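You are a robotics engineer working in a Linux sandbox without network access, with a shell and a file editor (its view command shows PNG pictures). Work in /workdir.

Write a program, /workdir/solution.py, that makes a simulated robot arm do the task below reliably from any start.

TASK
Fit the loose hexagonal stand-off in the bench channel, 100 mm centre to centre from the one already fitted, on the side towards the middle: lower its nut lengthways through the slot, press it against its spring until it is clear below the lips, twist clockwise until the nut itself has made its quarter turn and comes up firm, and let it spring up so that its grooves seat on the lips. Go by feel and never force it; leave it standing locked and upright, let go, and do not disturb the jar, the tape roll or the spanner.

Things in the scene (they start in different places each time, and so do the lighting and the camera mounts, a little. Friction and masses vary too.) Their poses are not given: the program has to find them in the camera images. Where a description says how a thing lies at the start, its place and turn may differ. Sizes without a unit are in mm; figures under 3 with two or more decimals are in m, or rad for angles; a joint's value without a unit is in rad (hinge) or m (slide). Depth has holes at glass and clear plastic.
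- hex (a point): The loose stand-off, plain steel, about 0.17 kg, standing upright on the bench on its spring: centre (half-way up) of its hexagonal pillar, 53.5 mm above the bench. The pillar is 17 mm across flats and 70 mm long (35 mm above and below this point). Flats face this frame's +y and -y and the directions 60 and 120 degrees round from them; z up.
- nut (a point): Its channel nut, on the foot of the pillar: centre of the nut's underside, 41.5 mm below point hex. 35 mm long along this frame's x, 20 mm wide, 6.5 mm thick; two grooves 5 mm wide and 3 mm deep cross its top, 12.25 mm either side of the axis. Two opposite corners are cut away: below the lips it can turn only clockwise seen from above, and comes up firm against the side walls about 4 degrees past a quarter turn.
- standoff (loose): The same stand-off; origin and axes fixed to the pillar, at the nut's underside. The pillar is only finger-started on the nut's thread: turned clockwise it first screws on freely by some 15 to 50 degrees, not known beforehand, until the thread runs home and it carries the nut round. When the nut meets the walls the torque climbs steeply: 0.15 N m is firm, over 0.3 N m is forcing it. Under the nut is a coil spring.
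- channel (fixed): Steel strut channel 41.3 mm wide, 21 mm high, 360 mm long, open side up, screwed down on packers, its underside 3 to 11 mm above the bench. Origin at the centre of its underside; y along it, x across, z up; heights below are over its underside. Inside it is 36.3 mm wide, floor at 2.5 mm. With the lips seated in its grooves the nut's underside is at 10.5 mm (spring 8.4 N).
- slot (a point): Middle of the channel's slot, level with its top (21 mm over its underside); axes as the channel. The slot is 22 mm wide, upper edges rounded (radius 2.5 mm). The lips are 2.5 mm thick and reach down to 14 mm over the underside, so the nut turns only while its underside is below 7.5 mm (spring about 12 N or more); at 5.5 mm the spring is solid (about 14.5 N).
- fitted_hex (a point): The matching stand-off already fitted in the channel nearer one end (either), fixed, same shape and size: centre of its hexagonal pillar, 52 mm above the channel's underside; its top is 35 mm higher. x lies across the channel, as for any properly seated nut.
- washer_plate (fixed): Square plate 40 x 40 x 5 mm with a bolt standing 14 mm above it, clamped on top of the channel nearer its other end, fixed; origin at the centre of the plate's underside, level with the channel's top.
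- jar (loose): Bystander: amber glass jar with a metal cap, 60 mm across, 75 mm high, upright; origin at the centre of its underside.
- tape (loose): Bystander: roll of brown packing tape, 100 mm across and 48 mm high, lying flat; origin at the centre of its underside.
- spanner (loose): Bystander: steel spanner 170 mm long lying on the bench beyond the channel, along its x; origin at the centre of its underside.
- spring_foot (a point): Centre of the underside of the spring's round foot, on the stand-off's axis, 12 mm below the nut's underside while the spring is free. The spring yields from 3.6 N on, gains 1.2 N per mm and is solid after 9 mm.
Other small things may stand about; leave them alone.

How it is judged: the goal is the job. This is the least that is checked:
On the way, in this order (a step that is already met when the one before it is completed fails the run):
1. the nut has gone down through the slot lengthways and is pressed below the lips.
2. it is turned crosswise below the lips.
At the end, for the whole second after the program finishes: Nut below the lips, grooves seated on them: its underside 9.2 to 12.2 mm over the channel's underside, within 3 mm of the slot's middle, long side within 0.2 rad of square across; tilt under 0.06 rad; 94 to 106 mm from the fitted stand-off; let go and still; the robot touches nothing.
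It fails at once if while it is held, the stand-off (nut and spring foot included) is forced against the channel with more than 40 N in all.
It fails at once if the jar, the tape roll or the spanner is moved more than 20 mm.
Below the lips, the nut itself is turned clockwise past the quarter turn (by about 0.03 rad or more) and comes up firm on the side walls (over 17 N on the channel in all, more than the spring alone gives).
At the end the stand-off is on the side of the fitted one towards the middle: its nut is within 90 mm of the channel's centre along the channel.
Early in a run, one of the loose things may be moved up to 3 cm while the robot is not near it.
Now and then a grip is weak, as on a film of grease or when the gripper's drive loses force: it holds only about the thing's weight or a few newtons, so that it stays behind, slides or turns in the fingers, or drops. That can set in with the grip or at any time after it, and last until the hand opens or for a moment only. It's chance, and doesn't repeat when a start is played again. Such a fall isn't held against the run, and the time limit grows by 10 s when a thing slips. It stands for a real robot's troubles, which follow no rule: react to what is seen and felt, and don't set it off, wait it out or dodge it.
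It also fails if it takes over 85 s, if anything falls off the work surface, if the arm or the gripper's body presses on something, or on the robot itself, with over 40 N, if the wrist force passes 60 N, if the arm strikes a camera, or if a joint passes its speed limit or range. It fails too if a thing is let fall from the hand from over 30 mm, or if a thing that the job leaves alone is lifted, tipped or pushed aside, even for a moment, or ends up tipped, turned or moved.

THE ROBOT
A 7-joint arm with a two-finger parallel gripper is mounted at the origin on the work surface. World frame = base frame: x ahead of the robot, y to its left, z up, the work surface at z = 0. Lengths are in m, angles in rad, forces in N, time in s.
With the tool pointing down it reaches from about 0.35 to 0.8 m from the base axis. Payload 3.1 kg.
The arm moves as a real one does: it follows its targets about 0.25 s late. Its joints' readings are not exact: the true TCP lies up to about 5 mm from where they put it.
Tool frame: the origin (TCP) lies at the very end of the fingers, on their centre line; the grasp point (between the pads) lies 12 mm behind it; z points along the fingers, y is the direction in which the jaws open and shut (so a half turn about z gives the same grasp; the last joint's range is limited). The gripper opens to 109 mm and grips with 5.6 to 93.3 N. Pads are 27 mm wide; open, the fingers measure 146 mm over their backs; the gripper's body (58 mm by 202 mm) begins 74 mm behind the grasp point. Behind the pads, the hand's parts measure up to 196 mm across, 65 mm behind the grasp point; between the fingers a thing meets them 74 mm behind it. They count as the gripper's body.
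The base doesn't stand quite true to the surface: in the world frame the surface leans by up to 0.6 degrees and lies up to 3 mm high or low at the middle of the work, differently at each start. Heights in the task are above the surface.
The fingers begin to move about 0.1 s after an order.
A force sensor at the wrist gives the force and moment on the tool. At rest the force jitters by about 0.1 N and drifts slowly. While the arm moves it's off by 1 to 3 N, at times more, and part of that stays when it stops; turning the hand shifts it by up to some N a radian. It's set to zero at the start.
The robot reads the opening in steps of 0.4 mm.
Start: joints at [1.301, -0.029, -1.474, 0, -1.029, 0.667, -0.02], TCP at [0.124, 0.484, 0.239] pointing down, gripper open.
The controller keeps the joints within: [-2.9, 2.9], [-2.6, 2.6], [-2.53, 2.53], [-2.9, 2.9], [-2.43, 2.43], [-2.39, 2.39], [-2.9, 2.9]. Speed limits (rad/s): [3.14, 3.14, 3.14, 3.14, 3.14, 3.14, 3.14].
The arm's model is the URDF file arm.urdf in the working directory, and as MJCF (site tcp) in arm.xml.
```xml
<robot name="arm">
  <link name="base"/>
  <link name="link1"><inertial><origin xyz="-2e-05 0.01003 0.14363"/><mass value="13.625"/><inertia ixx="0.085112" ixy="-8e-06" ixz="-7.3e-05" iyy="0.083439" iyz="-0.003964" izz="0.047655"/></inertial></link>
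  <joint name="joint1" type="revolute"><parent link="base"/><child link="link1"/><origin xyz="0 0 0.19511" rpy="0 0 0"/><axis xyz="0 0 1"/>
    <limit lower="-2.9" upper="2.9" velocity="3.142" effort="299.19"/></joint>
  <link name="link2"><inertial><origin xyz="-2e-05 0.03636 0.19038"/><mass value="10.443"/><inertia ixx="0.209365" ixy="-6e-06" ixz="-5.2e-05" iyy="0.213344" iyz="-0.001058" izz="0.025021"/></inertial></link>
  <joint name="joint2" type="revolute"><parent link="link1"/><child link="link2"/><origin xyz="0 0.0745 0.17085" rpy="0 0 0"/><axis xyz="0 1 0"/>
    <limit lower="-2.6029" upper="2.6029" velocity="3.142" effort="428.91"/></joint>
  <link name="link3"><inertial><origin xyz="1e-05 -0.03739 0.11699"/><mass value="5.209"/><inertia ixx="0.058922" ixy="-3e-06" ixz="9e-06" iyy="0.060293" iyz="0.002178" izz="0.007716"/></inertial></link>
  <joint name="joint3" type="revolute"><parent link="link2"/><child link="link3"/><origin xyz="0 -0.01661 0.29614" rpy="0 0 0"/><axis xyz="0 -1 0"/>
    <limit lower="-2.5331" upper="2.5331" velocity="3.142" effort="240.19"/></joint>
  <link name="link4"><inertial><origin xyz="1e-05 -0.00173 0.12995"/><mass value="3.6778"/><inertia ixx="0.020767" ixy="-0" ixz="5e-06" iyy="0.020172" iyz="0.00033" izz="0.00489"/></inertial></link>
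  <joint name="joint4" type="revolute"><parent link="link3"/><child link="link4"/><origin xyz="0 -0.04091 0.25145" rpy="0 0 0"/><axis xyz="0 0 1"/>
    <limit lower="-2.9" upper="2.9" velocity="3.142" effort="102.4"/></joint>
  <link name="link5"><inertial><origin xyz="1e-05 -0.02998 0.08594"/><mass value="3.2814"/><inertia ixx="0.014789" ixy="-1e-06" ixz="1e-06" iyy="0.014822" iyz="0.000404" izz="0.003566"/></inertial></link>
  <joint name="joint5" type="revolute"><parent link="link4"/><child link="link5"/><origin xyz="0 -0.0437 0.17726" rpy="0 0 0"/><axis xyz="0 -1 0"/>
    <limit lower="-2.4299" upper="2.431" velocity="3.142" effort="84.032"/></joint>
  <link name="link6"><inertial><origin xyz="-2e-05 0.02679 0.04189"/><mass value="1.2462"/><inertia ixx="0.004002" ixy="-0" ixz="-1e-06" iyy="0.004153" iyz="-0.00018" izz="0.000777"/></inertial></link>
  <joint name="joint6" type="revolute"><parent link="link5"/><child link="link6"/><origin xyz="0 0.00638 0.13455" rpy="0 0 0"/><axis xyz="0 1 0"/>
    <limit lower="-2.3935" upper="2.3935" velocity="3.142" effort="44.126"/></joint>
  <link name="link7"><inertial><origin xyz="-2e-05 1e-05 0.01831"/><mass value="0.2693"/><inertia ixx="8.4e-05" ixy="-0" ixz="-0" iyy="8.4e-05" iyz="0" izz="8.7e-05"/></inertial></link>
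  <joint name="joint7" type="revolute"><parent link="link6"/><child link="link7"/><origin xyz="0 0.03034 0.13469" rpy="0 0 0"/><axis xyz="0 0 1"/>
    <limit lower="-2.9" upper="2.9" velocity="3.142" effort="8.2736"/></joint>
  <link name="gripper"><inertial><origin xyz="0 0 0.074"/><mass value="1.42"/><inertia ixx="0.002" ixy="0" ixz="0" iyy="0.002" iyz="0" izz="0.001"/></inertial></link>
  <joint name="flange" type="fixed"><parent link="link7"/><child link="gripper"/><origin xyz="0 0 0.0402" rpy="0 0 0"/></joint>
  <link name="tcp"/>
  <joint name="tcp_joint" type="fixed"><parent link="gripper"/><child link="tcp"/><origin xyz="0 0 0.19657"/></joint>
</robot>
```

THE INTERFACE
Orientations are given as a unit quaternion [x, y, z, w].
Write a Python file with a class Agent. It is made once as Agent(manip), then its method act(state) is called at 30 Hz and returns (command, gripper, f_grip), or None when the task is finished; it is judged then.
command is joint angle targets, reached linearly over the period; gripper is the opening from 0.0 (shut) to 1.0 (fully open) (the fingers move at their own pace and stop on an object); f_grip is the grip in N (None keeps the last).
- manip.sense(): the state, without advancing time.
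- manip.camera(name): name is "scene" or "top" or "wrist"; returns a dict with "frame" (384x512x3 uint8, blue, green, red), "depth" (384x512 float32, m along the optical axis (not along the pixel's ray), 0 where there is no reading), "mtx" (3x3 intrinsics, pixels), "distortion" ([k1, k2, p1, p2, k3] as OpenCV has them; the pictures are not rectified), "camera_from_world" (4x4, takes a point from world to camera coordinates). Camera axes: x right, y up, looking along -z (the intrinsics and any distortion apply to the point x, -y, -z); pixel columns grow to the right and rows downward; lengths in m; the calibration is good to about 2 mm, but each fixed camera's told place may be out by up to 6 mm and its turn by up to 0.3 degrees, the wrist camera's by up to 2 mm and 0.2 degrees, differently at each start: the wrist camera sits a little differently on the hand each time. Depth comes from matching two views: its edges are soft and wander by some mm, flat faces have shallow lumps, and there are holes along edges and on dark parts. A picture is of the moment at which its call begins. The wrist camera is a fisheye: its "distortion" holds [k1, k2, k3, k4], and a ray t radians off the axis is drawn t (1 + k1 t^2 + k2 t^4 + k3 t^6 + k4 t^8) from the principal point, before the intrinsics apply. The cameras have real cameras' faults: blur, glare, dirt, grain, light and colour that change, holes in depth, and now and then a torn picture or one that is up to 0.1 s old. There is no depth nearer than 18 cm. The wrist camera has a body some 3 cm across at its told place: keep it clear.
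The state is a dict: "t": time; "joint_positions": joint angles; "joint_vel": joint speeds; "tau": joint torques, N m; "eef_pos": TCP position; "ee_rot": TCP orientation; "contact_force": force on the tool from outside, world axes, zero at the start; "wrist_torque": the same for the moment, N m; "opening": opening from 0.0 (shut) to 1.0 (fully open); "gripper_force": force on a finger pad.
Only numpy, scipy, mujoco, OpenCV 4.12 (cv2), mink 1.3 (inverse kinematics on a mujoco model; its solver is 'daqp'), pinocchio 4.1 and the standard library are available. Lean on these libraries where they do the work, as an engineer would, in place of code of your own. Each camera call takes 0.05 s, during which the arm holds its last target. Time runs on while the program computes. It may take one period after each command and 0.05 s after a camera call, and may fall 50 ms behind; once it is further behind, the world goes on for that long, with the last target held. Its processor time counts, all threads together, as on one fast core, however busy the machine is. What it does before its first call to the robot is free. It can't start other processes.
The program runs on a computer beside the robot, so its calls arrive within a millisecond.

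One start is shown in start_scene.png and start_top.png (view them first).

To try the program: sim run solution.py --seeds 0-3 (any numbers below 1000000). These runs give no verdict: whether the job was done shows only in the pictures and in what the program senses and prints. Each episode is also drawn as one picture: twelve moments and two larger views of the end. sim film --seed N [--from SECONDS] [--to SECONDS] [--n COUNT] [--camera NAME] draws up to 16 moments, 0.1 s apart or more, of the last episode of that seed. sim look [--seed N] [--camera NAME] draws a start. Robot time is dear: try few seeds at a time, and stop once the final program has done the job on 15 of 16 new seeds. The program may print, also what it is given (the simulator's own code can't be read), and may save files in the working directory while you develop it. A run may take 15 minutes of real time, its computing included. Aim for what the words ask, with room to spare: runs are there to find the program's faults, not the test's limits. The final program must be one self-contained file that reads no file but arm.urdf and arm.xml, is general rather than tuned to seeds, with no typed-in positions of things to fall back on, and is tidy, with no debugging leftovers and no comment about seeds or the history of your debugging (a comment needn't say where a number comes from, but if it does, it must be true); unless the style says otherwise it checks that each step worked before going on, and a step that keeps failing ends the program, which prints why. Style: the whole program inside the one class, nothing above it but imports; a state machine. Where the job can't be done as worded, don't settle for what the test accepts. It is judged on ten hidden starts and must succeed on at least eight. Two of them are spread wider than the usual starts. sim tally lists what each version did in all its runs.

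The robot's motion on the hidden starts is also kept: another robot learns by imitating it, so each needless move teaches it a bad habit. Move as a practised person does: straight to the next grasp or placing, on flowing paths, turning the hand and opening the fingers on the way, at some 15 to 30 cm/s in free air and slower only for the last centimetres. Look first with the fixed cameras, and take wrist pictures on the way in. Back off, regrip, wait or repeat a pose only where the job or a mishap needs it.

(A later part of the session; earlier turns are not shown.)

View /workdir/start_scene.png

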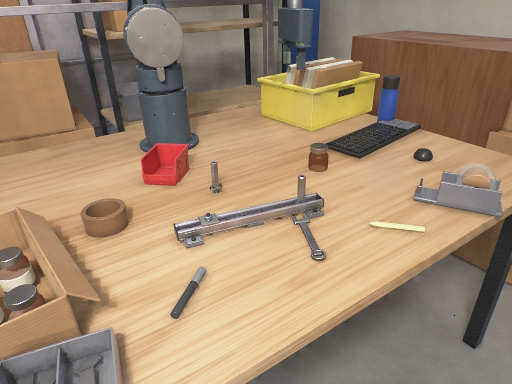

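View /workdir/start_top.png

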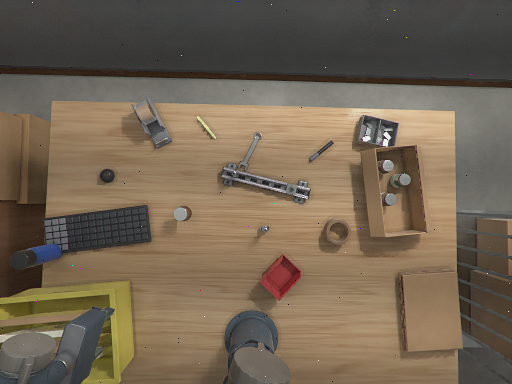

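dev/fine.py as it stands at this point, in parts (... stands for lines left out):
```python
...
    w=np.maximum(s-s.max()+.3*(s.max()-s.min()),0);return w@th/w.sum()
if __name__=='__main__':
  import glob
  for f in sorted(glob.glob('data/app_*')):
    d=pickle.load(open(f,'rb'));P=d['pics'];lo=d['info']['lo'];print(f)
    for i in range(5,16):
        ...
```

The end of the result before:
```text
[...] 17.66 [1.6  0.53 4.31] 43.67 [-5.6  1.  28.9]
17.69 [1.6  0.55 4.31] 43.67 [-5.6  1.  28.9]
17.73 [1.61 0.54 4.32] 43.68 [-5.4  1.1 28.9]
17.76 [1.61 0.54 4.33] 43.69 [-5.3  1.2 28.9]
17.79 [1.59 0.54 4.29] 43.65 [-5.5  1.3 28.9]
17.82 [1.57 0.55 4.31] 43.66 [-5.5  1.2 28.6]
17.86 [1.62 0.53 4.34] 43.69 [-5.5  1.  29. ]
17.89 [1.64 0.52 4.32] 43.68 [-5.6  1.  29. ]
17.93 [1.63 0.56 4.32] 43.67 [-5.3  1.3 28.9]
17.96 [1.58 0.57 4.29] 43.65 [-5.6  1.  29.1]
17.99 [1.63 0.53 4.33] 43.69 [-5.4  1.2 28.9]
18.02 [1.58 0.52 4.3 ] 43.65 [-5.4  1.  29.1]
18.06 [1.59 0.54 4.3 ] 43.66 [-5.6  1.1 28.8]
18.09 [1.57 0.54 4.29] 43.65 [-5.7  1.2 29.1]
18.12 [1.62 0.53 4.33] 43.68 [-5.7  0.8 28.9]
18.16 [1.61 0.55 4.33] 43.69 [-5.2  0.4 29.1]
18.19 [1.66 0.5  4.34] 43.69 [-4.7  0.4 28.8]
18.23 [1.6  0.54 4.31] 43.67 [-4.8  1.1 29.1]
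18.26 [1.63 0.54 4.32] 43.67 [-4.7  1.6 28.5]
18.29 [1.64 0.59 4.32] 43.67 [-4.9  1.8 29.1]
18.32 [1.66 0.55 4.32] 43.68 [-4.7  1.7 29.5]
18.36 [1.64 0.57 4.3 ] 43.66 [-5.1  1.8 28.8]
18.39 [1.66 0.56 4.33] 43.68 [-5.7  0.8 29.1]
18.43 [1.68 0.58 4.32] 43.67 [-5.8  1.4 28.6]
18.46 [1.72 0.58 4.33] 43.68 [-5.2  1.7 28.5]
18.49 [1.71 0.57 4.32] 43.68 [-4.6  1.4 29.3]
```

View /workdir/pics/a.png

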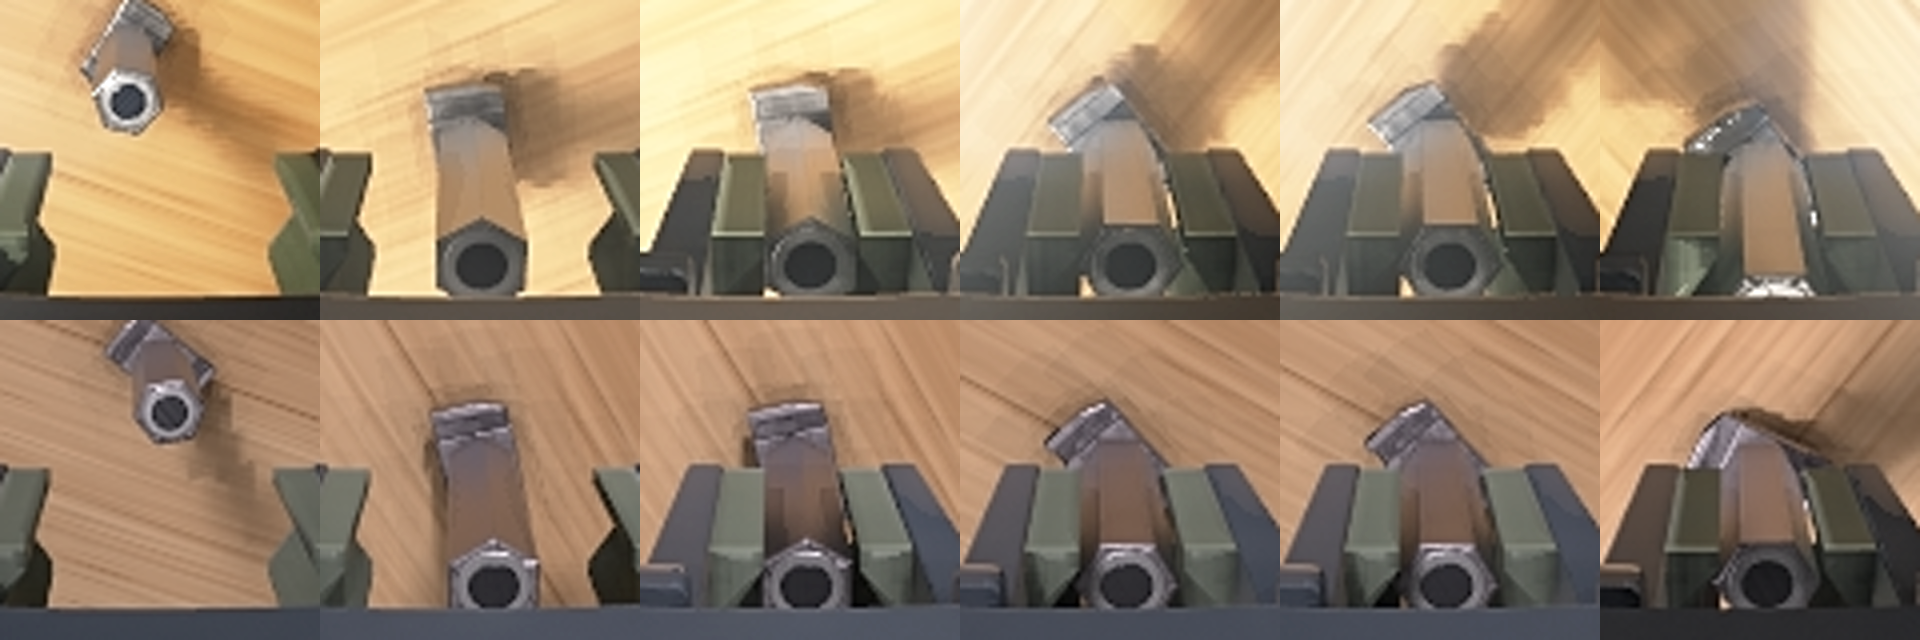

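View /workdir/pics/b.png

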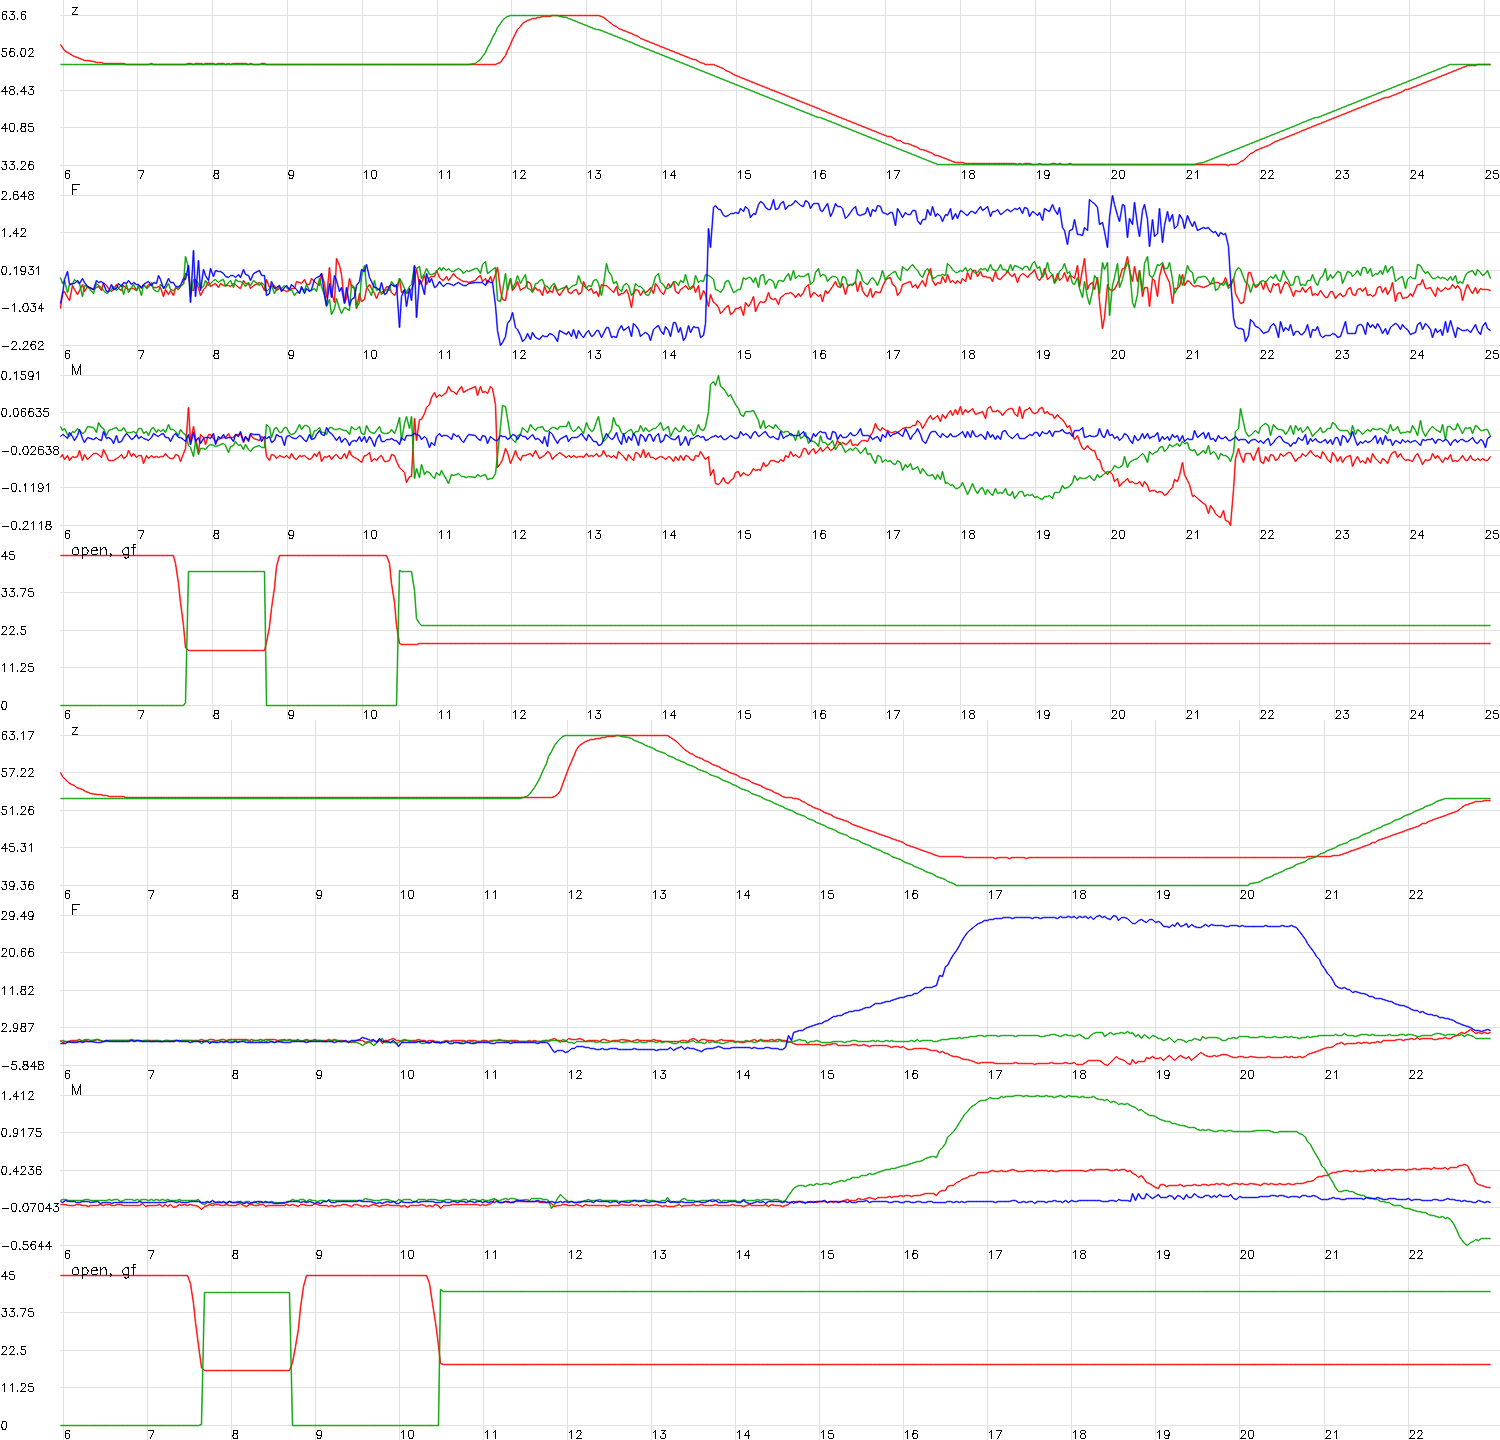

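```bash
cd /workdir; cat > solution.py <<'E'
from collections import deque
from types import SimpleNamespace

import cv2
import mink
import mujoco
import numpy as np
from scipy import ndimage
from scipy.spatial.transform import Rotation


class Agent:
    """Fits a spring-nut stand-off in a strut channel.

    survey -> reach -> grip -> carry -> press -> twist -> seat -> withdraw -> inspect

    Each state is a generator that yields once per control period and returns the name of
    the next state. A mishap leads back to reach, which looks where the stand-off now is.
    Yaw is the heading of a frame's x axis, anticlockwise seen from above.
    """

    # Stand-off: heights over the nut's underside.
    PILLAR_TOP = 0.0765
    SPRING_FREE = 0.012
    SPRING_PRELOAD = 3.6
    SPRING_RATE = 1200.0
    # Channel: its own top, and the nut's underside at each stage, over the channel's underside.
    CHANNEL_TOP = 0.021
    NUT_STANDING = 0.0145
    NUT_SEATED = 0.0105
    NUT_PRESSED = 0.0064
    LIP_MIDDLE = 0.0158
    SPACING = 0.100
    # Hand.
    STROKE = 0.109
    JAWS_OPEN = 0.046
    GRIP_FORCE = 45.0
    GRIP_DEPTH = 0.033
    PAD_EDGE = -0.0117
    SENSOR_TO_TCP = 0.197
    WRIST_RANGE = 2.75
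    # Twist.
    QUARTER_TURN = np.radians(94)
    MOST_SLACK = np.radians(56)
    FIRM = 0.15
    # Part of the bench searched with the fixed cameras, and the cell of its height map.
    AREA_LOW = np.array([0.28, -0.45])
    AREA_HIGH = np.array([0.90, 0.45])
    CELL = 0.004
    MAX_TRIES = 4

    def __init__(self, manip):
        self.manip = manip
        model = mujoco.MjModel.from_xml_path("arm.xml")
        self.arm = mink.Configuration(model)
        self.tcp_task = mink.FrameTask("tcp", "site", 1.0, 0.5, lm_damping=1e-6)
        self.posture_task = mink.PostureTask(model, 3e-3)
        self.limits = [mink.ConfigurationLimit(model)]
        self.nut_edges, self.hex_edges = self._model_edges()
        self.rays = {}

        self.states = {name: getattr(self, "_" + name) for name in (
            "survey", "reach", "grip", "carry", "set_down", "press", "twist", "seat",
            "withdraw", "inspect")}
        self.state = "survey"
        self.running = None
        self.tries = {}
        self.now = None
        self.dt = 1 / 30
        self.wrenches = deque(maxlen=10)
        self.tare = np.zeros(6)

        # The commanded point is `hold` in the tool frame: the TCP, or the held nut's underside.
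        self.hold = np.zeros(3)
        self.pos = self.yaw = None
        self.vel = np.zeros(3)
        self.spin = 0.0
        self.lean = np.zeros(2)
        self.jaws = self.STROKE

        # What has been seen.
        self.plane = np.zeros(3)
        self.clutter = None
        self.mount_errors = deque(maxlen=15)
        self.last_picture = -1.0
        self.loose = self.fitted = self.channel = None
        self.loose_views = deque(maxlen=5)
        self.fitted_views = deque(maxlen=7)
        self.channel_views = deque(maxlen=3)

        # Progress of the job.
        self.nut_in_hand = 0.0
        self.in_slot = False
        self.pressed_z = None
        self.turned = 0.0
        self.firm = False

    # ------------------------------------------------------------------ state machine

    def act(self, state):
        if self.now is None:
            self._start(state)
        else:
            self.dt = min(state["t"] - self.now["t"], 0.12)
        self.now = state
        self.wrenches.append(np.r_[state["contact_force"], state["wrist_torque"]])
        while self.state in self.states:
            if self.running is None:
                self.running = self.states[self.state]()
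            try:
                next(self.running)
                return self._joint_targets(), self.jaws / self.STROKE, self.GRIP_FORCE
            except StopIteration as finished:
                self.state, self.running = finished.value, None
        return None

    def _start(self, state):
        self.arm.update(np.array(state["joint_positions"]))
        self.posture_task.set_target_from_configuration(self.arm)
        self.pos = np.array(state["eef_pos"])
        self.yaw = self._nearest(self._heading(state), self._neutral_yaw(self.pos), 2 * np.pi)

    def _retry(self, why, state):
        """Goes to `state` after a mishap, or ends the job if that mishap keeps coming back."""
        self.tries[why] = self.tries.get(why, 0) + 1
        if self.tries[why] >= self.MAX_TRIES:
            print(f"Giving up at {self.now['t']:.1f} s: {why}, {self.MAX_TRIES} times.")
            return "failed"
        print(f"{self.now['t']:.1f} s: {why}; trying again.")
        return state

    # ------------------------------------------------------------------ states

    def _survey(self):
        """Finds the channel and both stand-offs roughly with the fixed cameras."""
        (top, self.plane), (scene, _) = self._bench_points("top"), self._bench_points("scene")
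        self.clutter = top
        points = np.vstack([top, scene])
        heights = self._height_map(points)
        centre, yaw, score = self._match_channel(heights)
        along, across = self._axes(yaw)
        fitted, loose = [], []
        for pillar in self._pillars(points, heights):
            offset = pillar - centre
            inside = abs(offset @ along) < 0.18 and abs(offset @ across) < 0.025
            (fitted if inside else loose).append(pillar)
        yield
        if score < 0.8 or not fitted or not loose:
            return self._retry("the channel and both stand-offs were not found", "survey")
        inwards = np.sign((centre - fitted[0]) @ along) * along
        self.fitted = fitted[0]
        self.channel = SimpleNamespace(point=np.r_[centre, self._bench_z(centre) + 0.028],
                                       yaw=np.arctan2(inwards[1], inwards[0]))
        self.loose = SimpleNamespace(
            top=np.r_[loose[0], self._bench_z(loose[0]) + self.SPRING_FREE + self.PILLAR_TOP],
            hex=None, nut=None)
        return "reach"

    def _reach(self):
        """Sweeps in and down around the pillar, refining its pose from the wrist camera."""
        self.loose_views.clear()
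        self.jaws = self.JAWS_OPEN
        start_z = self.pos[2]
        span = max(np.linalg.norm(self.loose.top[:2] - self.pos[:2]), 0.1)
        deadline = self.now["t"] + 4.0 + span / 0.2
        grasp_yaw = None
        while self.now["t"] < deadline:
            top = self.loose.top
            gap = np.linalg.norm(top[:2] - self.pos[:2])
            miss = np.linalg.norm(top[:2] - self._point()[:2])
            over = self._point()[2] - top[2]
            views = len(self.loose_views)
            if grasp_yaw is not None:
                grasp_yaw = self._nearest(self.loose.hex, grasp_yaw, np.pi / 3)
            elif views >= 3 and len(self.fitted_views) >= 2:
                grasp_yaw = self._choose_grasp_yaw()
            lined_up = (grasp_yaw is not None and views >= 4 and miss < 0.009
                        and abs(grasp_yaw - self._hand_yaw()) < 0.15)

            if lined_up:
                goal = top - self.GRIP_DEPTH * self._up()
                if np.linalg.norm(goal - self._point()) < 0.002:
                    return "grip"
            else:
                hover = top[2] + 0.018
                rise = max(start_z - hover, 0.0) * np.sqrt(min(gap / span, 1.0))
                goal = np.r_[top[:2], hover + rise]
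            if grasp_yaw is not None:
                yaw = grasp_yaw
            else:
                yaw = self._neutral_yaw(self.pos) if gap > 0.02 else self.yaw
            self._steer(goal, yaw, speed=0.27, climb=0.15 if over > 0.03 else 0.09)
            yield
            if gap < 0.4 and over > -0.004 and (picture := self._wrist_picture(top)):
                self._calibrate_on_fingers(picture)
                self._see_fitted(picture)
                self._see_channel(picture)
                self._see_loose(picture)
        return self._retry("the stand-off was not seen from the wrist", "survey")

    def _grip(self):
        """Closes on two flats and notes where the nut sits in the hand."""
        self.tare = np.median(self.wrenches, axis=0)
        self.jaws = 0.0
        deadline = self.now["t"] + 1.0
        while self.now["t"] < deadline and self.now["gripper_force"] < 0.8 * self.GRIP_FORCE:
            yield
        yield from self._wait(0.1)
        if not self._on_flats():
            return self._retry("the fingers did not close on the flats", "withdraw")
        nut = self.loose.top - self.PILLAR_TOP * self._up()
        hold = self._tool().T @ (nut - self.now["eef_pos"])
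        self._set_hold(hold * [1, 0, 1])
        if self.in_slot:
            return "press"
        self.nut_in_hand = self._nearest(self.loose.nut - self._nearest(
            self.loose.hex, self.yaw, np.pi / 3), 0.0, np.pi)
        return "carry"

    def _carry(self):
        """Lifts the stand-off and brings it over the slot, nut lengthways."""
        start = self.pos.copy()
        clear_z = self._clearance(start, self._target()) + self.SPRING_FREE
        yaw = self._insertion_yaw(self.nut_in_hand, self.yaw)
        nut_yaws = deque([self.nut_in_hand] * 2, maxlen=7)
        slides = deque([0.0] * 3, maxlen=3)
        fresh = 0
        deadline = self.now["t"] + 8.0
        while self.now["t"] < deadline:
            target, nut = self._target(), self._point()
            yaw = self._nearest(self.channel.yaw - self.nut_in_hand, yaw, np.pi)
            miss = np.linalg.norm(target[:2] - nut[:2])
            hover = target[2] + self.SPRING_FREE + 0.006
            if miss < 0.0015 and abs(yaw - self._hand_yaw()) < 0.03 and fresh >= 2:
                self.tare = np.median(self.wrenches, axis=0)
                return "press"
            height = np.interp(miss, [0.005, 0.03], [hover, max(clear_z, hover)])
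            lifted = np.clip((nut[2] - start[2] - 0.003) / max(height - start[2] - 0.015, 0.005), 0, 1)
            self._steer(np.r_[target[:2], height], yaw if lifted > 0 else self.yaw,
                        speed=0.22 * lifted, climb=0.15)
            yield
            if self.now["opening"] * self.STROKE < 0.012:
                return self._retry("the stand-off left the fingers", "withdraw")
            if picture := self._wrist_picture(target):
                slide, nut_yaw = self._see_held(picture)
                slides.append(slide)
                if abs(np.median(slides)) > 0.004:
                    return self._retry("the stand-off slid in the fingers", "set_down")
                if nut_yaw is not None:
                    nut_yaws.append(nut_yaw)
                    self.nut_in_hand = np.median(nut_yaws)
                self._see_fitted(picture)
                fresh += self._see_channel(picture) and miss < 0.015
        return self._retry("the slot was not seen from the wrist", "set_down")

    def _set_down(self):
        yield
        return "failed"

    def _press(self):
        """Lowers the nut through the slot and presses it, by feel, to below the lips."""
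        first = min(self._nut_height(), self.NUT_STANDING)
        touch_z = self._point()[2]
        deadline = self.now["t"] + 8.0
        while self.now["t"] < deadline:
            height, z = self._nut_height(), self._point()[2]
            if height > self.CHANNEL_TOP + 0.002 and self._push() < 2.0:
                self.tare = np.median(self.wrenches, axis=0)
            push = self._push()
            if push < 2.5:
                touch_z = z
            spring = self.SPRING_PRELOAD + self.SPRING_RATE * (self.NUT_STANDING - height)
            if height < first - 0.003 and push < spring - 4.5:
                self.in_slot = True
                return self._retry("the fingers slid down the pillar", "withdraw")

            if height > self.NUT_STANDING + 0.001:
                free_speed = np.interp(height, [self.CHANNEL_TOP, self.CHANNEL_TOP + 0.014], [0.012, 0.04])
                speed = min(free_speed, 0.003 * (7.0 - push)) if push > 2.5 else free_speed
            else:
                left = max(touch_z - z - (self.NUT_STANDING - self.NUT_PRESSED), -0.002)
                left = max(-left, (13.0 - push) / self.SPRING_RATE)
                if left < 0.0003 or push > 16.0:
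                    self.in_slot = True
                    self.pressed_z = z + (0.0008 if push > 16.0 else -left)
                    return "twist"
                speed = np.clip(2.5 * left, 0.002, 0.012)
            self.pos[2] -= speed * self.dt
            if height > self.CHANNEL_TOP + 0.002:
                self.pos[:2] += 0.3 * (self._target()[:2] - self.pos[:2])
            else:
                self._give_way()
            yield
        return self._retry("the nut would not go down the slot", "failed")

    def _twist(self):
        """Turns clockwise, briskly at first and then by feel, until the nut comes up firm."""
        self.vel[:] = self.spin = 0.0
        before, start_yaw = self.turned, self.yaw
        self.tare[5] = np.median(self.wrenches, axis=0)[5]
        rate = 0.0
        while self.turned < self.QUARTER_TURN + self.MOST_SLACK + 0.2:
            self.turned = before + start_yaw - self._hand_yaw()
            torque = self._wrench(2)[5]
            if torque > 0.13:
                self.yaw = self._hand_yaw()
                self.firm = True
                yield from self._wait(0.6)
                return "seat"
            free = np.radians(88) - (before + start_yaw - self.yaw)
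            rate = min(np.clip(3.0 * free, 0.1, 1.2), rate + 4.0 * self.dt)
            self.yaw -= rate * self.dt
            self._keep_depth(self.pressed_z)
            self._give_way()
            yield
        return self._retry("the nut did not come up firm", "failed")

    def _seat(self):
        """Takes the torque off and follows the spring up until the lips take its load."""
        self.yaw += 0.02
        seat_z = self.pressed_z + self.NUT_SEATED - self.NUT_PRESSED
        deadline = self.now["t"] + 2.5
        while self.now["t"] < deadline and self._point()[2] < seat_z - 0.0008 and self._push() > 2.0:
            self.pos[2] += 0.007 * self.dt
            self._give_way()
            yield
        return "withdraw"

    def _withdraw(self):
        """Lets go and rises until the wrist camera can measure the pillar's top."""
        if self.hold.any():
            self.loose.top = self._point() + self.PILLAR_TOP * self._up()
            self._set_hold(np.zeros(3))
        self.jaws = self.JAWS_OPEN
        deadline = self.now["t"] + 0.8
        while self.now["t"] < deadline and self.now["opening"] * self.STROKE < 0.026:
            yield
        goal = np.r_[self.pos[:2], max(self.loose.top[2] + 0.035, self.pos[2])]
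        while self._point()[2] < goal[2] - 0.02:
            self._steer(goal, self.yaw, speed=0.05, climb=0.18)
            yield
        return "inspect" if self.firm else "reach"

    def _inspect(self):
        """Checks by eye that the stand-off stands seated at its place."""
        self.loose_views.clear()
        goal = np.r_[self.pos[:2], self.loose.top[2] + 0.035]
        deadline = self.now["t"] + 2.0
        while len(self.loose_views) < 3 and self.now["t"] < deadline:
            self._steer(goal, self.yaw, speed=0.05, climb=0.18)
            yield
            if picture := self._wrist_picture(self.loose.top):
                self._see_fitted(picture)
                self._see_channel(picture)
                self._see_loose(picture)
        nut = self.loose.top - self.PILLAR_TOP * self._up()
        height = self._nut_height(nut)
        spacing = (nut[:2] - self.fitted) @ self._axes(self.channel.yaw)[0]
        print(f"Seated: nut {height * 1e3:.1f} mm over the underside, {spacing * 1e3:.1f} mm from the fitted one.")
        return "done"

    # ------------------------------------------------------------------ planning

    def _target(self):
        """The place for the nut, in the middle of the slot and level with the channel's top."""
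        along = self._axes(self.channel.yaw)[0]
        point = self.channel.point
        xy = point[:2] + along * ((self.fitted - point[:2]) @ along + self.SPACING)
        return np.r_[xy, point[2] + self.plane[:2] @ (xy - point[:2])]

    def _nut_height(self, nut=None):
        nut = self._point() if nut is None else nut
        return nut[2] - self._target()[2] + self.CHANNEL_TOP

    def _insertion_yaw(self, nut_in_hand, near):
        """The hand's yaw that lays the nut along the slot and leaves the wrist most fit to twist."""
        neutral = self._neutral_yaw(self._target())
        yaw = self._nearest(self.channel.yaw - nut_in_hand, near, np.pi)
        return min((yaw - np.pi, yaw, yaw + np.pi), key=lambda y: self._overrun(y, neutral))

    def _overrun(self, yaw, neutral):
        """How far a twist from `yaw` may pass the last joint's range; negative if it stays inside."""
        to_turn = self.QUARTER_TURN + self.MOST_SLACK - self.turned
        return max(yaw - neutral, neutral - yaw + to_turn) - self.WRIST_RANGE

    def _choose_grasp_yaw(self):
        """Of the six grasps on flats, the one with least turning that leaves room for the twist."""
        neutral = self._neutral_yaw(self._target())

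        def cost(grasp):
            insert = grasp if self.in_slot else self._insertion_yaw(self.loose.nut - grasp, grasp)
            overrun = max(self._overrun(insert, neutral) + 0.1, 0.0)
            return 1.2 * abs(grasp - self.yaw) + abs(insert - grasp) + 50 * overrun

        nearest = self._nearest(self.loose.hex, self.yaw, np.pi / 3)
        return min(nearest + np.arange(-2, 3) * np.pi / 3, key=cost)

    def _clearance(self, start, end):
        """Height at which the spring's foot clears everything between two points."""
        path = end[:2] - start[:2]
        offset = self.clutter[:, :2] - start[:2]
        share = np.clip(offset @ path / max(path @ path, 1e-9), 0, 1)
        near = np.linalg.norm(offset - share[:, None] * path, axis=1) < 0.035
        heights = np.sort(self.clutter[near, 2])
        highest = heights[-3] if len(heights) >= 3 else 0.0
        return max(self._bench_z(end) + highest, end[2]) + 0.012

    # ------------------------------------------------------------------ motion and feel

    def _joint_targets(self):
        self.lean += np.clip(self.plane[:2] - self.lean, -0.0005, 0.0005) * (not self.hold.any())
        rotation = self._commanded_rotation()
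        self.tcp_task.set_target(mink.SE3.from_rotation_and_translation(
            mink.SO3.from_matrix(rotation), self.pos - rotation @ self.hold))
        for _ in range(3):
            step = mink.solve_ik(self.arm, [self.tcp_task, self.posture_task], 1.0, "daqp",
                                 damping=1e-8, limits=self.limits)
            self.arm.integrate_inplace(step, 1.0)
        return self.arm.q.copy()

    def _commanded_rotation(self):
        return self._upright(self.yaw, self.lean) @ np.diag([1.0, -1.0, -1.0])

    def _steer(self, goal, yaw, speed, climb):
        """Moves the command one period towards a goal, with bounded speed and acceleration."""
        def approach(distance, top_speed, braking):
            ease = braking / 7.0
            return min(top_speed, np.sqrt(2 * braking * distance + ease ** 2) - ease)

        error, turn = goal - self.pos, yaw - self.yaw
        gap = np.linalg.norm(error[:2])
        wanted = np.r_[error[:2] / max(gap, 1e-9) * approach(gap, speed, 0.5),
                       np.sign(error[2]) * approach(abs(error[2]), climb, 0.6)]
        change = wanted - self.vel
        self.vel += change * min(1.0, 0.9 * self.dt / max(np.linalg.norm(change), 1e-9))
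        self.spin += np.clip(np.sign(turn) * approach(abs(turn), 1.7, 4.0) - self.spin,
                             -6.0 * self.dt, 6.0 * self.dt)
        self.pos = self.pos + self.vel * self.dt
        self.yaw += self.spin * self.dt

    def _wait(self, seconds):
        end = self.now["t"] + seconds
        while self.now["t"] < end:
            yield

    def _set_hold(self, hold):
        self.pos = self.pos + self._commanded_rotation() @ (hold - self.hold)
        self.hold = hold
        self.vel[:] = self.spin = 0.0

    def _give_way(self):
        """Yields to side force on the nut, read from the wrist moment, which drifts less."""
        moment = self._wrench(2)[3:]
        force = np.array([-moment[1], moment[0]]) / (self.SENSOR_TO_TCP + self.hold[2])
        force -= np.clip(force, -0.7, 0.7)
        self.pos[:2] += np.clip(0.0004 * force, -0.004, 0.004) * self.dt

    def _keep_depth(self, z):
        error = z - self._point()[2]
        self.pos[2] += 1.5 * (error - np.clip(error, -0.0002, 0.0002)) * self.dt

    def _wrench(self, samples):
        return np.mean(list(self.wrenches)[-samples:], axis=0) - self.tare

    def _push(self):
        return self._wrench(2)[2]

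    def _on_flats(self):
        return 0.0152 < self.now["opening"] * self.STROKE < 0.0176

    # ------------------------------------------------------------------ geometry

    @staticmethod
    def _nearest(angle, near, period):
        return near + (angle - near + period / 2) % period - period / 2

    @staticmethod
    def _axes(yaw):
        return np.array([np.cos(yaw), np.sin(yaw)]), np.array([-np.sin(yaw), np.cos(yaw)])

    @staticmethod
    def _upright(yaw, slope):
        """Rotation of a frame (or frames) standing on a bench of the given slope."""
        lean = Rotation.from_rotvec([slope[1], -slope[0], 0.0])
        return (lean * Rotation.from_euler("z", yaw)).as_matrix()

    @staticmethod
    def _neutral_yaw(point):
        """The hand's yaw over `point` with the last joint in mid-range."""
        return np.arctan2(point[1], point[0]) + np.pi

    @staticmethod
    def _heading(state):
        x_axis = Rotation.from_quat(state["ee_rot"]).apply([1.0, 0.0, 0.0])
        return np.arctan2(x_axis[1], x_axis[0])

    def _hand_yaw(self):
        return self._nearest(self._heading(self.now), self.yaw, 2 * np.pi)

    def _tool(self):
        return Rotation.from_quat(self.now["ee_rot"]).as_matrix()

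    def _point(self):
        """Where the commanded point really is, by the joints' readings."""
        return self.now["eef_pos"] + self._tool() @ self.hold

    def _up(self):
        return np.r_[-self.plane[:2], 1.0]

    def _bench_z(self, point):
        return self.plane[:2] @ point[:2] + self.plane[2]

    @staticmethod
    def _fit_plane(points, plane, tolerances):
        """Refines z = a x + b y + c on the points near it; None if too few are."""
        terms = np.c_[points[:, :2], np.ones(len(points))]
        for tolerance in tolerances:
            near = abs(points[:, 2] - terms @ plane) < tolerance
            if near.sum() < 300:
                return None
            plane = np.linalg.lstsq(terms[near], points[near, 2], rcond=None)[0]
        return plane

    def _camera_rays(self, name, shot):
        """Each pixel's ray in the camera frame, scaled to unit depth."""
        if name not in self.rays:
            rows, cols = shot["depth"].shape
            pixels = np.mgrid[:rows, :cols][::-1].reshape(2, -1).T[:, None].astype(np.float32)
            undistort = cv2.fisheye.undistortPoints if name == "wrist" else cv2.undistortPoints
            xy = undistort(np.ascontiguousarray(pixels), shot["mtx"], np.asarray(shot["distortion"]))
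            xy = xy.reshape(rows, cols, 2)
            self.rays[name] = np.dstack([xy[..., 0], -xy[..., 1], -np.ones_like(xy[..., 0])])
        return self.rays[name]

    # ------------------------------------------------------------------ fixed cameras

    def _bench_points(self, name):
        """Points in the search area as x, y and height over the bench, and the bench's plane."""
        shot = self.manip.camera(name)
        pose = np.linalg.inv(shot["camera_from_world"])
        valid = shot["depth"] > 0
        points = (self._camera_rays(name, shot)[valid] * shot["depth"][valid, None]) @ pose[:3, :3].T
        points += pose[:3, 3]
        inside = np.all((points[:, :2] > self.AREA_LOW) & (points[:, :2] < self.AREA_HIGH), axis=1)
        points = points[inside & (abs(points[:, 2]) < 0.14)]
        plane = self._fit_plane(points[::5], np.zeros(3), (0.025, 0.012, 0.007, 0.005))
        if plane is None:
            return np.empty((0, 3)), self.plane
        points[:, 2] -= points[:, :2] @ plane[:2] + plane[2]
        return points, plane

    def _cells(self, points):
        return tuple(((points[:, :2] - self.AREA_LOW) / self.CELL).astype(int).T)

    def _height_map(self, points):
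        heights = np.full(((self.AREA_HIGH - self.AREA_LOW) / self.CELL).astype(int) + 1, -1.0)
        np.maximum.at(heights, self._cells(points), points[:, 2])
        return heights

    def _match_channel(self, heights):
        """Best match of a raised bar of the channel's size with bare bench around it."""
        raised = (heights > 0.014) & (heights < 0.055)
        bare = (heights > -0.5) & (heights <= 0.014)
        evidence = raised.astype(np.float32) - bare
        grid = np.moveaxis(np.mgrid[-52:53, -52:53], 0, -1) * self.CELL
        best = (None, None, -np.inf)
        for yaw in np.radians(np.arange(0, 180, 3)):
            u, v = (abs(grid @ axis) for axis in self._axes(yaw))
            bar = (u < 0.18) & (v < 0.021)
            margin = (u < 0.205) & (v < 0.055) & ((u > 0.186) | (v > 0.03))
            kernel = (bar / bar.sum() - margin / margin.sum()).astype(np.float32)
            match = cv2.filter2D(evidence, -1, kernel, borderType=cv2.BORDER_CONSTANT)
            if match.max() > best[2]:
                cell = np.array(np.unravel_index(match.argmax(), match.shape))
                best = (self.AREA_LOW + (cell + 0.5) * self.CELL, yaw, match.max())
        return best

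    def _pillars(self, points, heights):
        """Places of slim things of a stand-off's height, the best seen first."""
        labels, count = ndimage.label(ndimage.binary_dilation(heights > 0.055, iterations=2))
        tall = points[points[:, 2] > 0.055]
        owner = labels[self._cells(tall)]
        found = []
        for label in range(1, count + 1):
            part = tall[owner == label]
            place = np.median(part[:, :2], axis=0)
            spread = np.median(np.linalg.norm(part[:, :2] - place, axis=1))
            if len(part) >= 12 and spread < 0.0135 and 0.074 < np.percentile(part[:, 2], 95) < 0.11:
                found.append((len(part), place))
        return [place for _, place in sorted(found, key=lambda item: -item[0])]

    # ------------------------------------------------------------------ wrist camera

    def _wrist_picture(self, focus):
        """A wrist picture with its points and their heights over the bench around `focus`."""
        if self.now["t"] - self.last_picture < 0.1:
            return None
        self.last_picture = self.now["t"]
        shot = self.manip.camera("wrist")
        pose = np.linalg.inv(shot["camera_from_world"])
        mount_error = np.median(self.mount_errors, axis=0) if self.mount_errors else np.zeros(3)
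        eye = pose[:3, 3] - self._tool() @ mount_error
        rays = self._camera_rays("wrist", shot) @ pose[:3, :3].T.astype(np.float32)
        points = rays * shot["depth"][..., None] + eye.astype(np.float32)
        valid = shot["depth"] > 0
        sparse = points[::3, ::3][valid[::3, ::3]]
        sparse = sparse[np.linalg.norm(sparse[:, :2] - focus[:2], axis=1) < 0.17]
        plane = self._fit_plane(sparse, self.plane, (0.015, 0.006, 0.003, 0.002))
        if plane is None or np.linalg.norm(plane[:2]) > 0.035:
            return None
        self.plane = plane
        heights = np.where(valid, points @ self._up().astype(np.float32) - plane[2], np.nan)
        return SimpleNamespace(colour=shot["frame"].astype(np.float32), depth=shot["depth"],
                               mtx=shot["mtx"], distortion=shot["distortion"], axes=pose[:3, :3],
                               eye=eye, mount_error=mount_error, rays=rays, points=points,
                               heights=heights)

    @staticmethod
    def _project(picture, points):
        """Fisheye pixels and depths of world points; OpenCV's own is too slow for this many."""
        x, y, z = np.moveaxis((points - picture.eye) @ picture.axes, -1, 0)
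        radius = np.hypot(x, y) + 1e-12
        angle = np.arctan2(radius, -z)
        scale = angle * np.polyval(np.r_[picture.distortion[::-1], 1.0], angle ** 2) / radius
        (fx, _, cx), (_, fy, cy) = picture.mtx[:2]
        return np.stack([cx + fx * scale * x, cy - fy * scale * y], -1).astype(np.float32), -z

    @staticmethod
    def _sample(image, pixels, interpolation=cv2.INTER_LINEAR):
        values = cv2.remap(image, pixels.reshape(-1, *pixels.shape[-2:]), None, interpolation)
        return values.reshape(pixels.shape[:-1] + image.shape[2:])

    @staticmethod
    def _peak(values, scores):
        """Centre of the top of a score curve."""
        weights = np.maximum(scores - scores.max() + 0.25 * np.ptp(scores), 0) + 1e-12
        return weights @ values / weights.sum()

    def _model_edges(self):
        """End points of the straight edges of the nut's top and of the pillar's top."""
        half = np.array([[[-16, -10, 6], [14, -10, 6]], [[17.5, -4, 6], [17.5, 9, 6]],
                         [[14.75, -9, 6.5], [14.75, 9, 6.5]], [[9.75, -9, 6.5], [9.75, 9, 6.5]]])
        flat = np.array([[-4.4, 8.5, 75.5], [4.4, 8.5, 75.5]])
        turns = self._upright(np.arange(6) * np.pi / 3, (0.0, 0.0))
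        return np.vstack([half, half * [-1, -1, 1]]) / 1e3, flat @ turns.transpose(0, 2, 1) / 1e3

    def _edge_yaw(self, picture, origin, edges, yaws, hidden_by_depth):
        """The yaw at which model edges lie best along colour edges."""
        start, run = edges[:, 0], edges[:, 1] - edges[:, 0]
        length = np.linalg.norm(run, axis=1)
        normal = np.cross(run, [0.0, 0.0, 1.0]) / length[:, None]
        band = (start[:, None, None] + run[:, None, None] * np.linspace(0, 1, 14)[:, None]
                + normal[:, None, None] * np.linspace(-0.002, 0.002, 11)[:, None, None])
        world = band.reshape(-1, 3) @ self._upright(yaws, self.plane).transpose(0, 2, 1) + origin
        pixels, depths = self._project(picture, world.reshape(len(yaws), *band.shape))
        colours = self._sample(picture.colour, pixels)
        steps = colours[:, :, 2:] - colours[:, :, :-2]
        if hidden_by_depth:
            centre = (len(yaws) // 2, slice(None), 5)
            seen = self._sample(picture.depth, pixels[centre], cv2.INTER_NEAREST) > depths[centre] - 0.006
            steps = steps * seen[None, :, None, :, None]
        scores = np.sqrt((steps.mean(axis=3) ** 2).sum(axis=(2, 3))) @ length
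        return self._peak(yaws, scores)

    def _find_bore(self, picture, top, reach):
        """Centre of the dark bore in a pillar's top near `top`, or None."""
        steps = np.arange(-reach, reach + 1e-9, 0.0004)
        centres = top + np.stack(np.meshgrid(steps, steps, [0.0]), -1).reshape(-1, 3)
        angles = np.linspace(0, 2 * np.pi, 20, endpoint=False)
        ring = np.c_[np.cos(angles), np.sin(angles), np.zeros(20)]
        inner, outer = (np.log(10 + self._sample(picture.colour, self._project(
            picture, centres[:, None] + radius * ring)[0]).mean(axis=-1)) for radius in (0.0039, 0.0061))
        scores = (np.sign(outer - inner) * np.sqrt(abs(outer - inner))).mean(axis=1)
        if scores.max() < 0.33:
            return None
        weights = np.maximum(scores - 0.88 * scores.max(), 0)
        return weights @ centres / weights.sum()

    def _find_top(self, picture, near, reach, avoid=None):
        """Centre of the top of the pillar nearest `near`, or None."""
        tall = picture.heights > 0.081
        points, heights = picture.points[tall], picture.heights[tall]
        keep = np.linalg.norm(points[:, :2] - near[:2], axis=1) < reach
        if avoid is not None:
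            keep &= np.linalg.norm(points[:, :2] - avoid[:2], axis=1) > 0.022
        if keep.sum() < 25:
            return None
        keep &= np.linalg.norm(points[:, :2] - np.median(points[keep, :2], axis=0), axis=1) < 0.014
        if keep.sum() < 25:
            return None
        keep &= abs(heights - np.percentile(heights[keep], 75)) < 0.003
        guess = np.r_[points[keep, :2].mean(axis=0), np.median(points[keep, 2])]
        top = self._find_bore(picture, guess, 0.0044)
        return top if top is not None and np.linalg.norm(top - guess) < 0.0038 else None

    def _nut_yaw_from_depth(self, picture, origin):
        """Rough yaw of a standing nut: which turn of its outline best parts it from the bench."""
        near = (abs(picture.points[..., :2] - origin[:2]) < 0.035).all(axis=-1) & (picture.depth > 0)
        rise = picture.points[near][:, 2] - origin[2]
        rays = picture.rays[near]
        xy = picture.eye[:2] + rays[:, :2] * (origin[2] + 0.004 - picture.eye[2]) / rays[:, 2:] - origin[:2]
        keep = (rise < 0.009) & (np.linalg.norm(xy, axis=1) < 0.022)
        yaws = np.radians(np.arange(0, 180, 2))
        u, v = (axis.T @ xy[keep].T for axis in self._axes(yaws))
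        inside = np.minimum(0.018 - abs(u), 0.0105 - abs(v))
        return yaws[(np.clip(inside / 0.002, -1, 1) @ np.sign(rise[keep] + 0.003)).argmax()]

    def _see_loose(self, picture):
        """Updates the loose stand-off's top and the yaws of its pillar and its nut."""
        top = self._find_top(picture, self.loose.top, 0.06, avoid=self.fitted)
        if top is None:
            return
        origin = top - self.PILLAR_TOP * self._up()
        fan = np.radians(np.arange(-16, 17, 2))
        hex_yaw = self._edge_yaw(picture, origin, self.hex_edges, np.radians(np.arange(0, 60, 4)), False, True)
        hex_yaw = self._edge_yaw(picture, origin, self.hex_edges, hex_yaw + fan, False)
        nut_yaw = self._edge_yaw(picture, origin, self.nut_edges,
                                 self._nut_yaw_from_depth(picture, origin) + fan, True)
        self.loose_views.append((top, hex_yaw, nut_yaw))
        tops, hex_yaws, nut_yaws = map(np.array, zip(*self.loose_views))
        top = np.median(tops[-3:], axis=0)
        if len(tops) > 3 and np.linalg.norm(top - self.loose.top) > 0.006:
            self.loose_views = deque(list(self.loose_views)[-2:], maxlen=5)
        self.loose = SimpleNamespace(top=top, hex=self._median_angle(hex_yaws, np.pi / 3),
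                                     nut=self._median_angle(nut_yaws, np.pi))

    def _median_angle(self, angles, period):
        mean = np.angle(np.exp(2j * np.pi * angles / period).sum()) * period / (2 * np.pi)
        return np.median(self._nearest(angles, mean, period))

    def _see_fitted(self, picture):
        top = self._find_top(picture, self.fitted, 0.035)
        if top is not None:
            self.fitted_views.append(top[:2] + self.plane[:2] * (self.PILLAR_TOP - self.NUT_SEATED))
            self.fitted = np.median(self.fitted_views, axis=0)

    def _see_channel(self, picture):
        """Fits the two lips in the depth picture; tells whether that worked."""
        band = (picture.heights > 0.019) & (picture.heights < 0.036)
        points, heights = picture.points[band], picture.heights[band]
        target = self._target()
        along, across = self._axes(self.channel.yaw)
        u, v = (points[:, :2] - target[:2]) @ along, (points[:, :2] - target[:2]) @ across
        keep = (abs(u) < 0.14) & (abs(v) < 0.04)
        for pillar in (self.fitted, self._point()[:2] if self.hold.any() else self.loose.top[:2]):
            keep &= np.linalg.norm(points[:, :2] - pillar, axis=1) > 0.024
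        if keep.sum() < 300:
            return False
        u, v, heights = u[keep], v[keep], heights[keep]
        line = np.array([0.0, 0.0 if self.channel_views else np.mean(v)])
        for width in (0.012, 0.008, 0.007, 0.007):
            side = v - np.polyval(line, u)
            off_lip = side - np.sign(side) * self.LIP_MIDDLE
            crest = abs(off_lip) < 0.003
            if crest.sum() < 50:
                return False
            top = np.median(heights[crest])
            lip = (abs(off_lip) < width) & (abs(heights - top) < 0.0025)
            if min((lip & (side > 0)).sum(), (lip & (side < 0)).sum()) < 60 or np.std(u[lip]) < 0.018:
                return False
            line += np.polyfit(u[lip], off_lip[lip], 1)
        xy = target[:2] + line[1] * across
        self.channel_views.append(np.r_[xy, self._bench_z(xy) + top, self.channel.yaw + line[0]])
        views = np.array(self.channel_views)
        xy = target[:2] + np.median((views[:, :2] - target[:2]) @ across) * across
        self.channel = SimpleNamespace(point=np.r_[xy, np.median(views[:, 2])], yaw=np.median(views[:, 3]))
        return True

    def _see_held(self, picture):
        """How far the held stand-off has slid out of the fingers, and its nut's yaw in the hand."""
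        origin, tool = self._point(), self._tool()
        top = origin - self.PILLAR_TOP * tool[:, 2]
        bore = self._find_bore(picture, top, 0.0048)
        if bore is None:
            return np.inf, None
        sight = tool.T @ (top - picture.eye)
        slide = -((bore - top) @ tool[:, 0]) * sight[2] / sight[0]
        hand_yaw = self._hand_yaw()
        yaws = hand_yaw + self.nut_in_hand + np.radians(np.arange(-16, 17, 2))
        self.dbg = (slide, (bore - top) @ tool[:, 1])
        return slide, self._edge_yaw(picture, origin, self.nut_edges, yaws, True) - hand_yaw

    def _calibrate_on_fingers(self, picture):
        """Measures how far the camera sits off its told place from where it sees the pads' ends."""
        half = self.now["opening"] * self.STROKE / 2
        if abs(2 * half - self.JAWS_OPEN) > 0.001:
            return
        shifts = np.linspace(-0.004, 0.004, 41)
        tips = [(self.PAD_EDGE, side * (half + y), 0.0) for side in (-1, 1) for y in np.linspace(0.002, 0.006, 6)]
        faces = [(self.PAD_EDGE + 0.002, side * half, -z) for side in (-1, 1) for z in np.linspace(0.002, 0.012, 6)]
        error = np.zeros(3)
        for axis, marks in enumerate((tips, faces)):
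            local = np.array(marks) + error + shifts[:, None, None] * np.eye(3)[axis]
            world = self.now["eef_pos"] + (local - picture.mount_error) @ self._tool().T
            colours = self._sample(picture.colour, self._project(picture, world)[0])
            steps = np.linalg.norm(colours[4:] - colours[:-4], axis=-1)
            error[axis] = np.mean([self._peak(shifts[2:-2], finger.mean(axis=1))
                                   for finger in np.split(steps, 2, axis=1)])
        self.mount_errors.append(error)
E
python - <<'E'
s=open('/workdir/solution.py').read()
s=s.replace('''        hex_yaw = self._edge_yaw(picture, origin, self.hex_edges, np.radians(np.arange(0, 60, 4)), False, True)
        hex_yaw = self._edge_yaw(picture, origin, self.hex_edges, hex_yaw + fan, False)
''','''        hex_yaw = self._edge_yaw(picture, origin, self.hex_edges, np.radians(np.arange(0, 60, 4)), False)
        hex_yaw = self._edge_yaw(picture, origin, self.hex_edges, hex_yaw + fan, False)
''')
s=s.replace('''        """Centre of the top of a score curve."""
        weights = np.maximum(scores - scores.max() + 0.25 * np.ptp(scores), 0) + 1e-12
        return weights @ values / weights.sum()
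''','''        """Centre of the highest crest of a score curve."""
        rise = scores - scores.max() + 0.25 * np.ptp(scores) + 1e-12
        crests = ndimage.label(rise > 0)[0]
        crest = crests == crests[scores.argmax()]
        return np.average(values[crest], weights=rise[crest])
''')
open('/workdir/solution.py','w').write(s)
E
cat > dev/off.py <<'E'
import sys,glob,time;sys.path.insert(0,'.')
from cm import *
from solution import Agent
class M:
    def camera(s,n): return s.d[n]
for f in sorted(glob.glob('data/app_*')):
    d=pickle.load(open(f,'rb'));m=M();m.d=d['d'];a=Agent(m);a.act(d['log'][0][0]);a.act(d['log'][1][0]);print(f,a.state)
    for i,(st,c) in enumerate(d['pics']):
        m.d={'wrist':c};a.now=st;t=time.time();a.yaw=a._heading(st)
        p=a._wrist_picture(a.loose.top if i<17 else a._target())
        if not p: continue
        a._calibrate_on_fingers(p);n=id(a.fitted);a._see_fitted(p);ok=a._see_channel(p);l=id(a.loose);a._see_loose(p)
        print(i,(a.mount_errors[-1][:2]*1e3).round(2) if a.mount_errors else None,'fit',(a.fitted_views[-1]*1e3).round(1) if id(a.fitted)!=n else None,'ch',(a.channel_views[-1]*[1e3,1e3,1e3,57.3]).round(1) if ok else None,'lo',((a.loose_views[-1][0]*1e3).round(1),np.degrees(a.loose_views[-1][1:]).round(1)) if l!=id(a.loose) else None,'%.0fms'%((time.time()-t)*1e3))
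E
python dev/off.py | sed 's/array//g'
```

```text
data/app_4463.pkl reach
17 None fit None ch [ 643.5   -7.7   31.5 -103.7] lo None 9ms
18 None fit [668.6  91.6] ch [ 645.    -5.6   31.7 -103.6] lo None 15ms
19 None fit [668.5  91.5] ch [ 644.7   -5.6   31.7 -103.8] lo None 9ms
20 None fit [668.5  91.4] ch [ 644.9   -5.7   31.7 -103.7] lo None 9ms
21 None fit None ch [ 645.3   -5.8   31.8 -103.7] lo None 7ms
22 None fit None ch [ 644.2   -5.5   31.8 -103.5] lo None 7ms
data/app_4957.pkl reach
4 None fit None ch [627.1  51.7  26.8  75.2] lo None 7ms
5 None fit None ch [624.7  51.8  27.2  73.7] lo None 7ms
6 None fit None ch [624.4  52.   27.8  73.9] lo None 9ms
14 None fit None ch [624.8  52.   29.   74. ] lo None 9ms
15 None fit None ch [624.7  52.   29.   73.9] lo None 10ms
16 None fit [599.6 -40.7] ch [626.   55.8  29.2  73.9] lo None 9ms
17 None fit None ch [626.7  55.6  29.5  74.1] lo None 10ms
18 None fit None ch [627.4  55.4  30.1  73.9] lo None 7ms
19 None fit None ch [627.9  55.3  30.3  73.8] lo None 9ms
20 None fit None ch [627.9  55.3  30.3  73.9] lo None 7ms
21 None fit None ch [628.   55.2  30.4  73.9] lo None 7ms
22 None fit None ch [628.6  55.   30.4  74. ] lo None 7ms
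23 None fit None ch [627.8  55.3  30.1  74.2] lo None 6ms
data/app_5273.pkl reach
4 None fit None ch [682.6  74.   28.1 -87. ] lo None 9ms
13 None fit None ch [684.2  74.1  31.9 -86.6] lo None 7ms
14 None fit None ch [684.   74.1  31.8 -86.6] lo None 7ms
15 None fit None ch [684.3  74.1  31.9 -86.6] lo None 6ms
17 None fit None ch [685.5  74.2  32.3 -86.8] lo None 8ms
18 None fit None ch [685.7  74.2  32.6 -86.8] lo None 9ms
19 None fit [679.7 183.9] ch [685.2  84.1  32.7 -86.8] lo None 8ms
20 None fit [679.6 183.7] ch [685.3  84.   32.7 -86.8] lo None 8ms
21 None fit None ch [685.7  84.   32.6 -86.7] lo None 7ms
22 None fit None ch [686.7  84.1  32.9 -86.6] lo None 6ms
data/app_5359.pkl reach
4 None fit None ch [649.3  -8.4  26.1 -73.7] lo None 9ms
14 None fit [621.3  99. ] ch [648.1   2.7  27.5 -74.1] lo None 10ms
15 None fit [621.  99.] ch [648.1   2.7  27.5 -74.1] lo None 10ms
16 None fit [620.6  99.1] ch [647.8   2.7  27.6 -74.2] lo None 11ms
17 None fit [620.   97.9] ch [647.5   2.7  27.7 -74.1] lo None 9ms
18 None fit [620.6  95.9] ch [647.5   2.7  27.8 -74. ] lo None 9ms
19 None fit [621.4  95. ] ch [648.1   2.3  28.  -74.1] lo None 9ms
20 None fit [621.6  95. ] ch [648.1   1.7  28.1 -74.1] lo None 9ms
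21 None fit [621.6  94.9] ch [648.7  -0.2  28.  -74.1] lo None 10ms
22 None fit None ch [649.3   0.   27.9 -74. ] lo None 7ms
23 None fit None ch [651.6   0.6  28.2 -74.1] lo None 7ms
```

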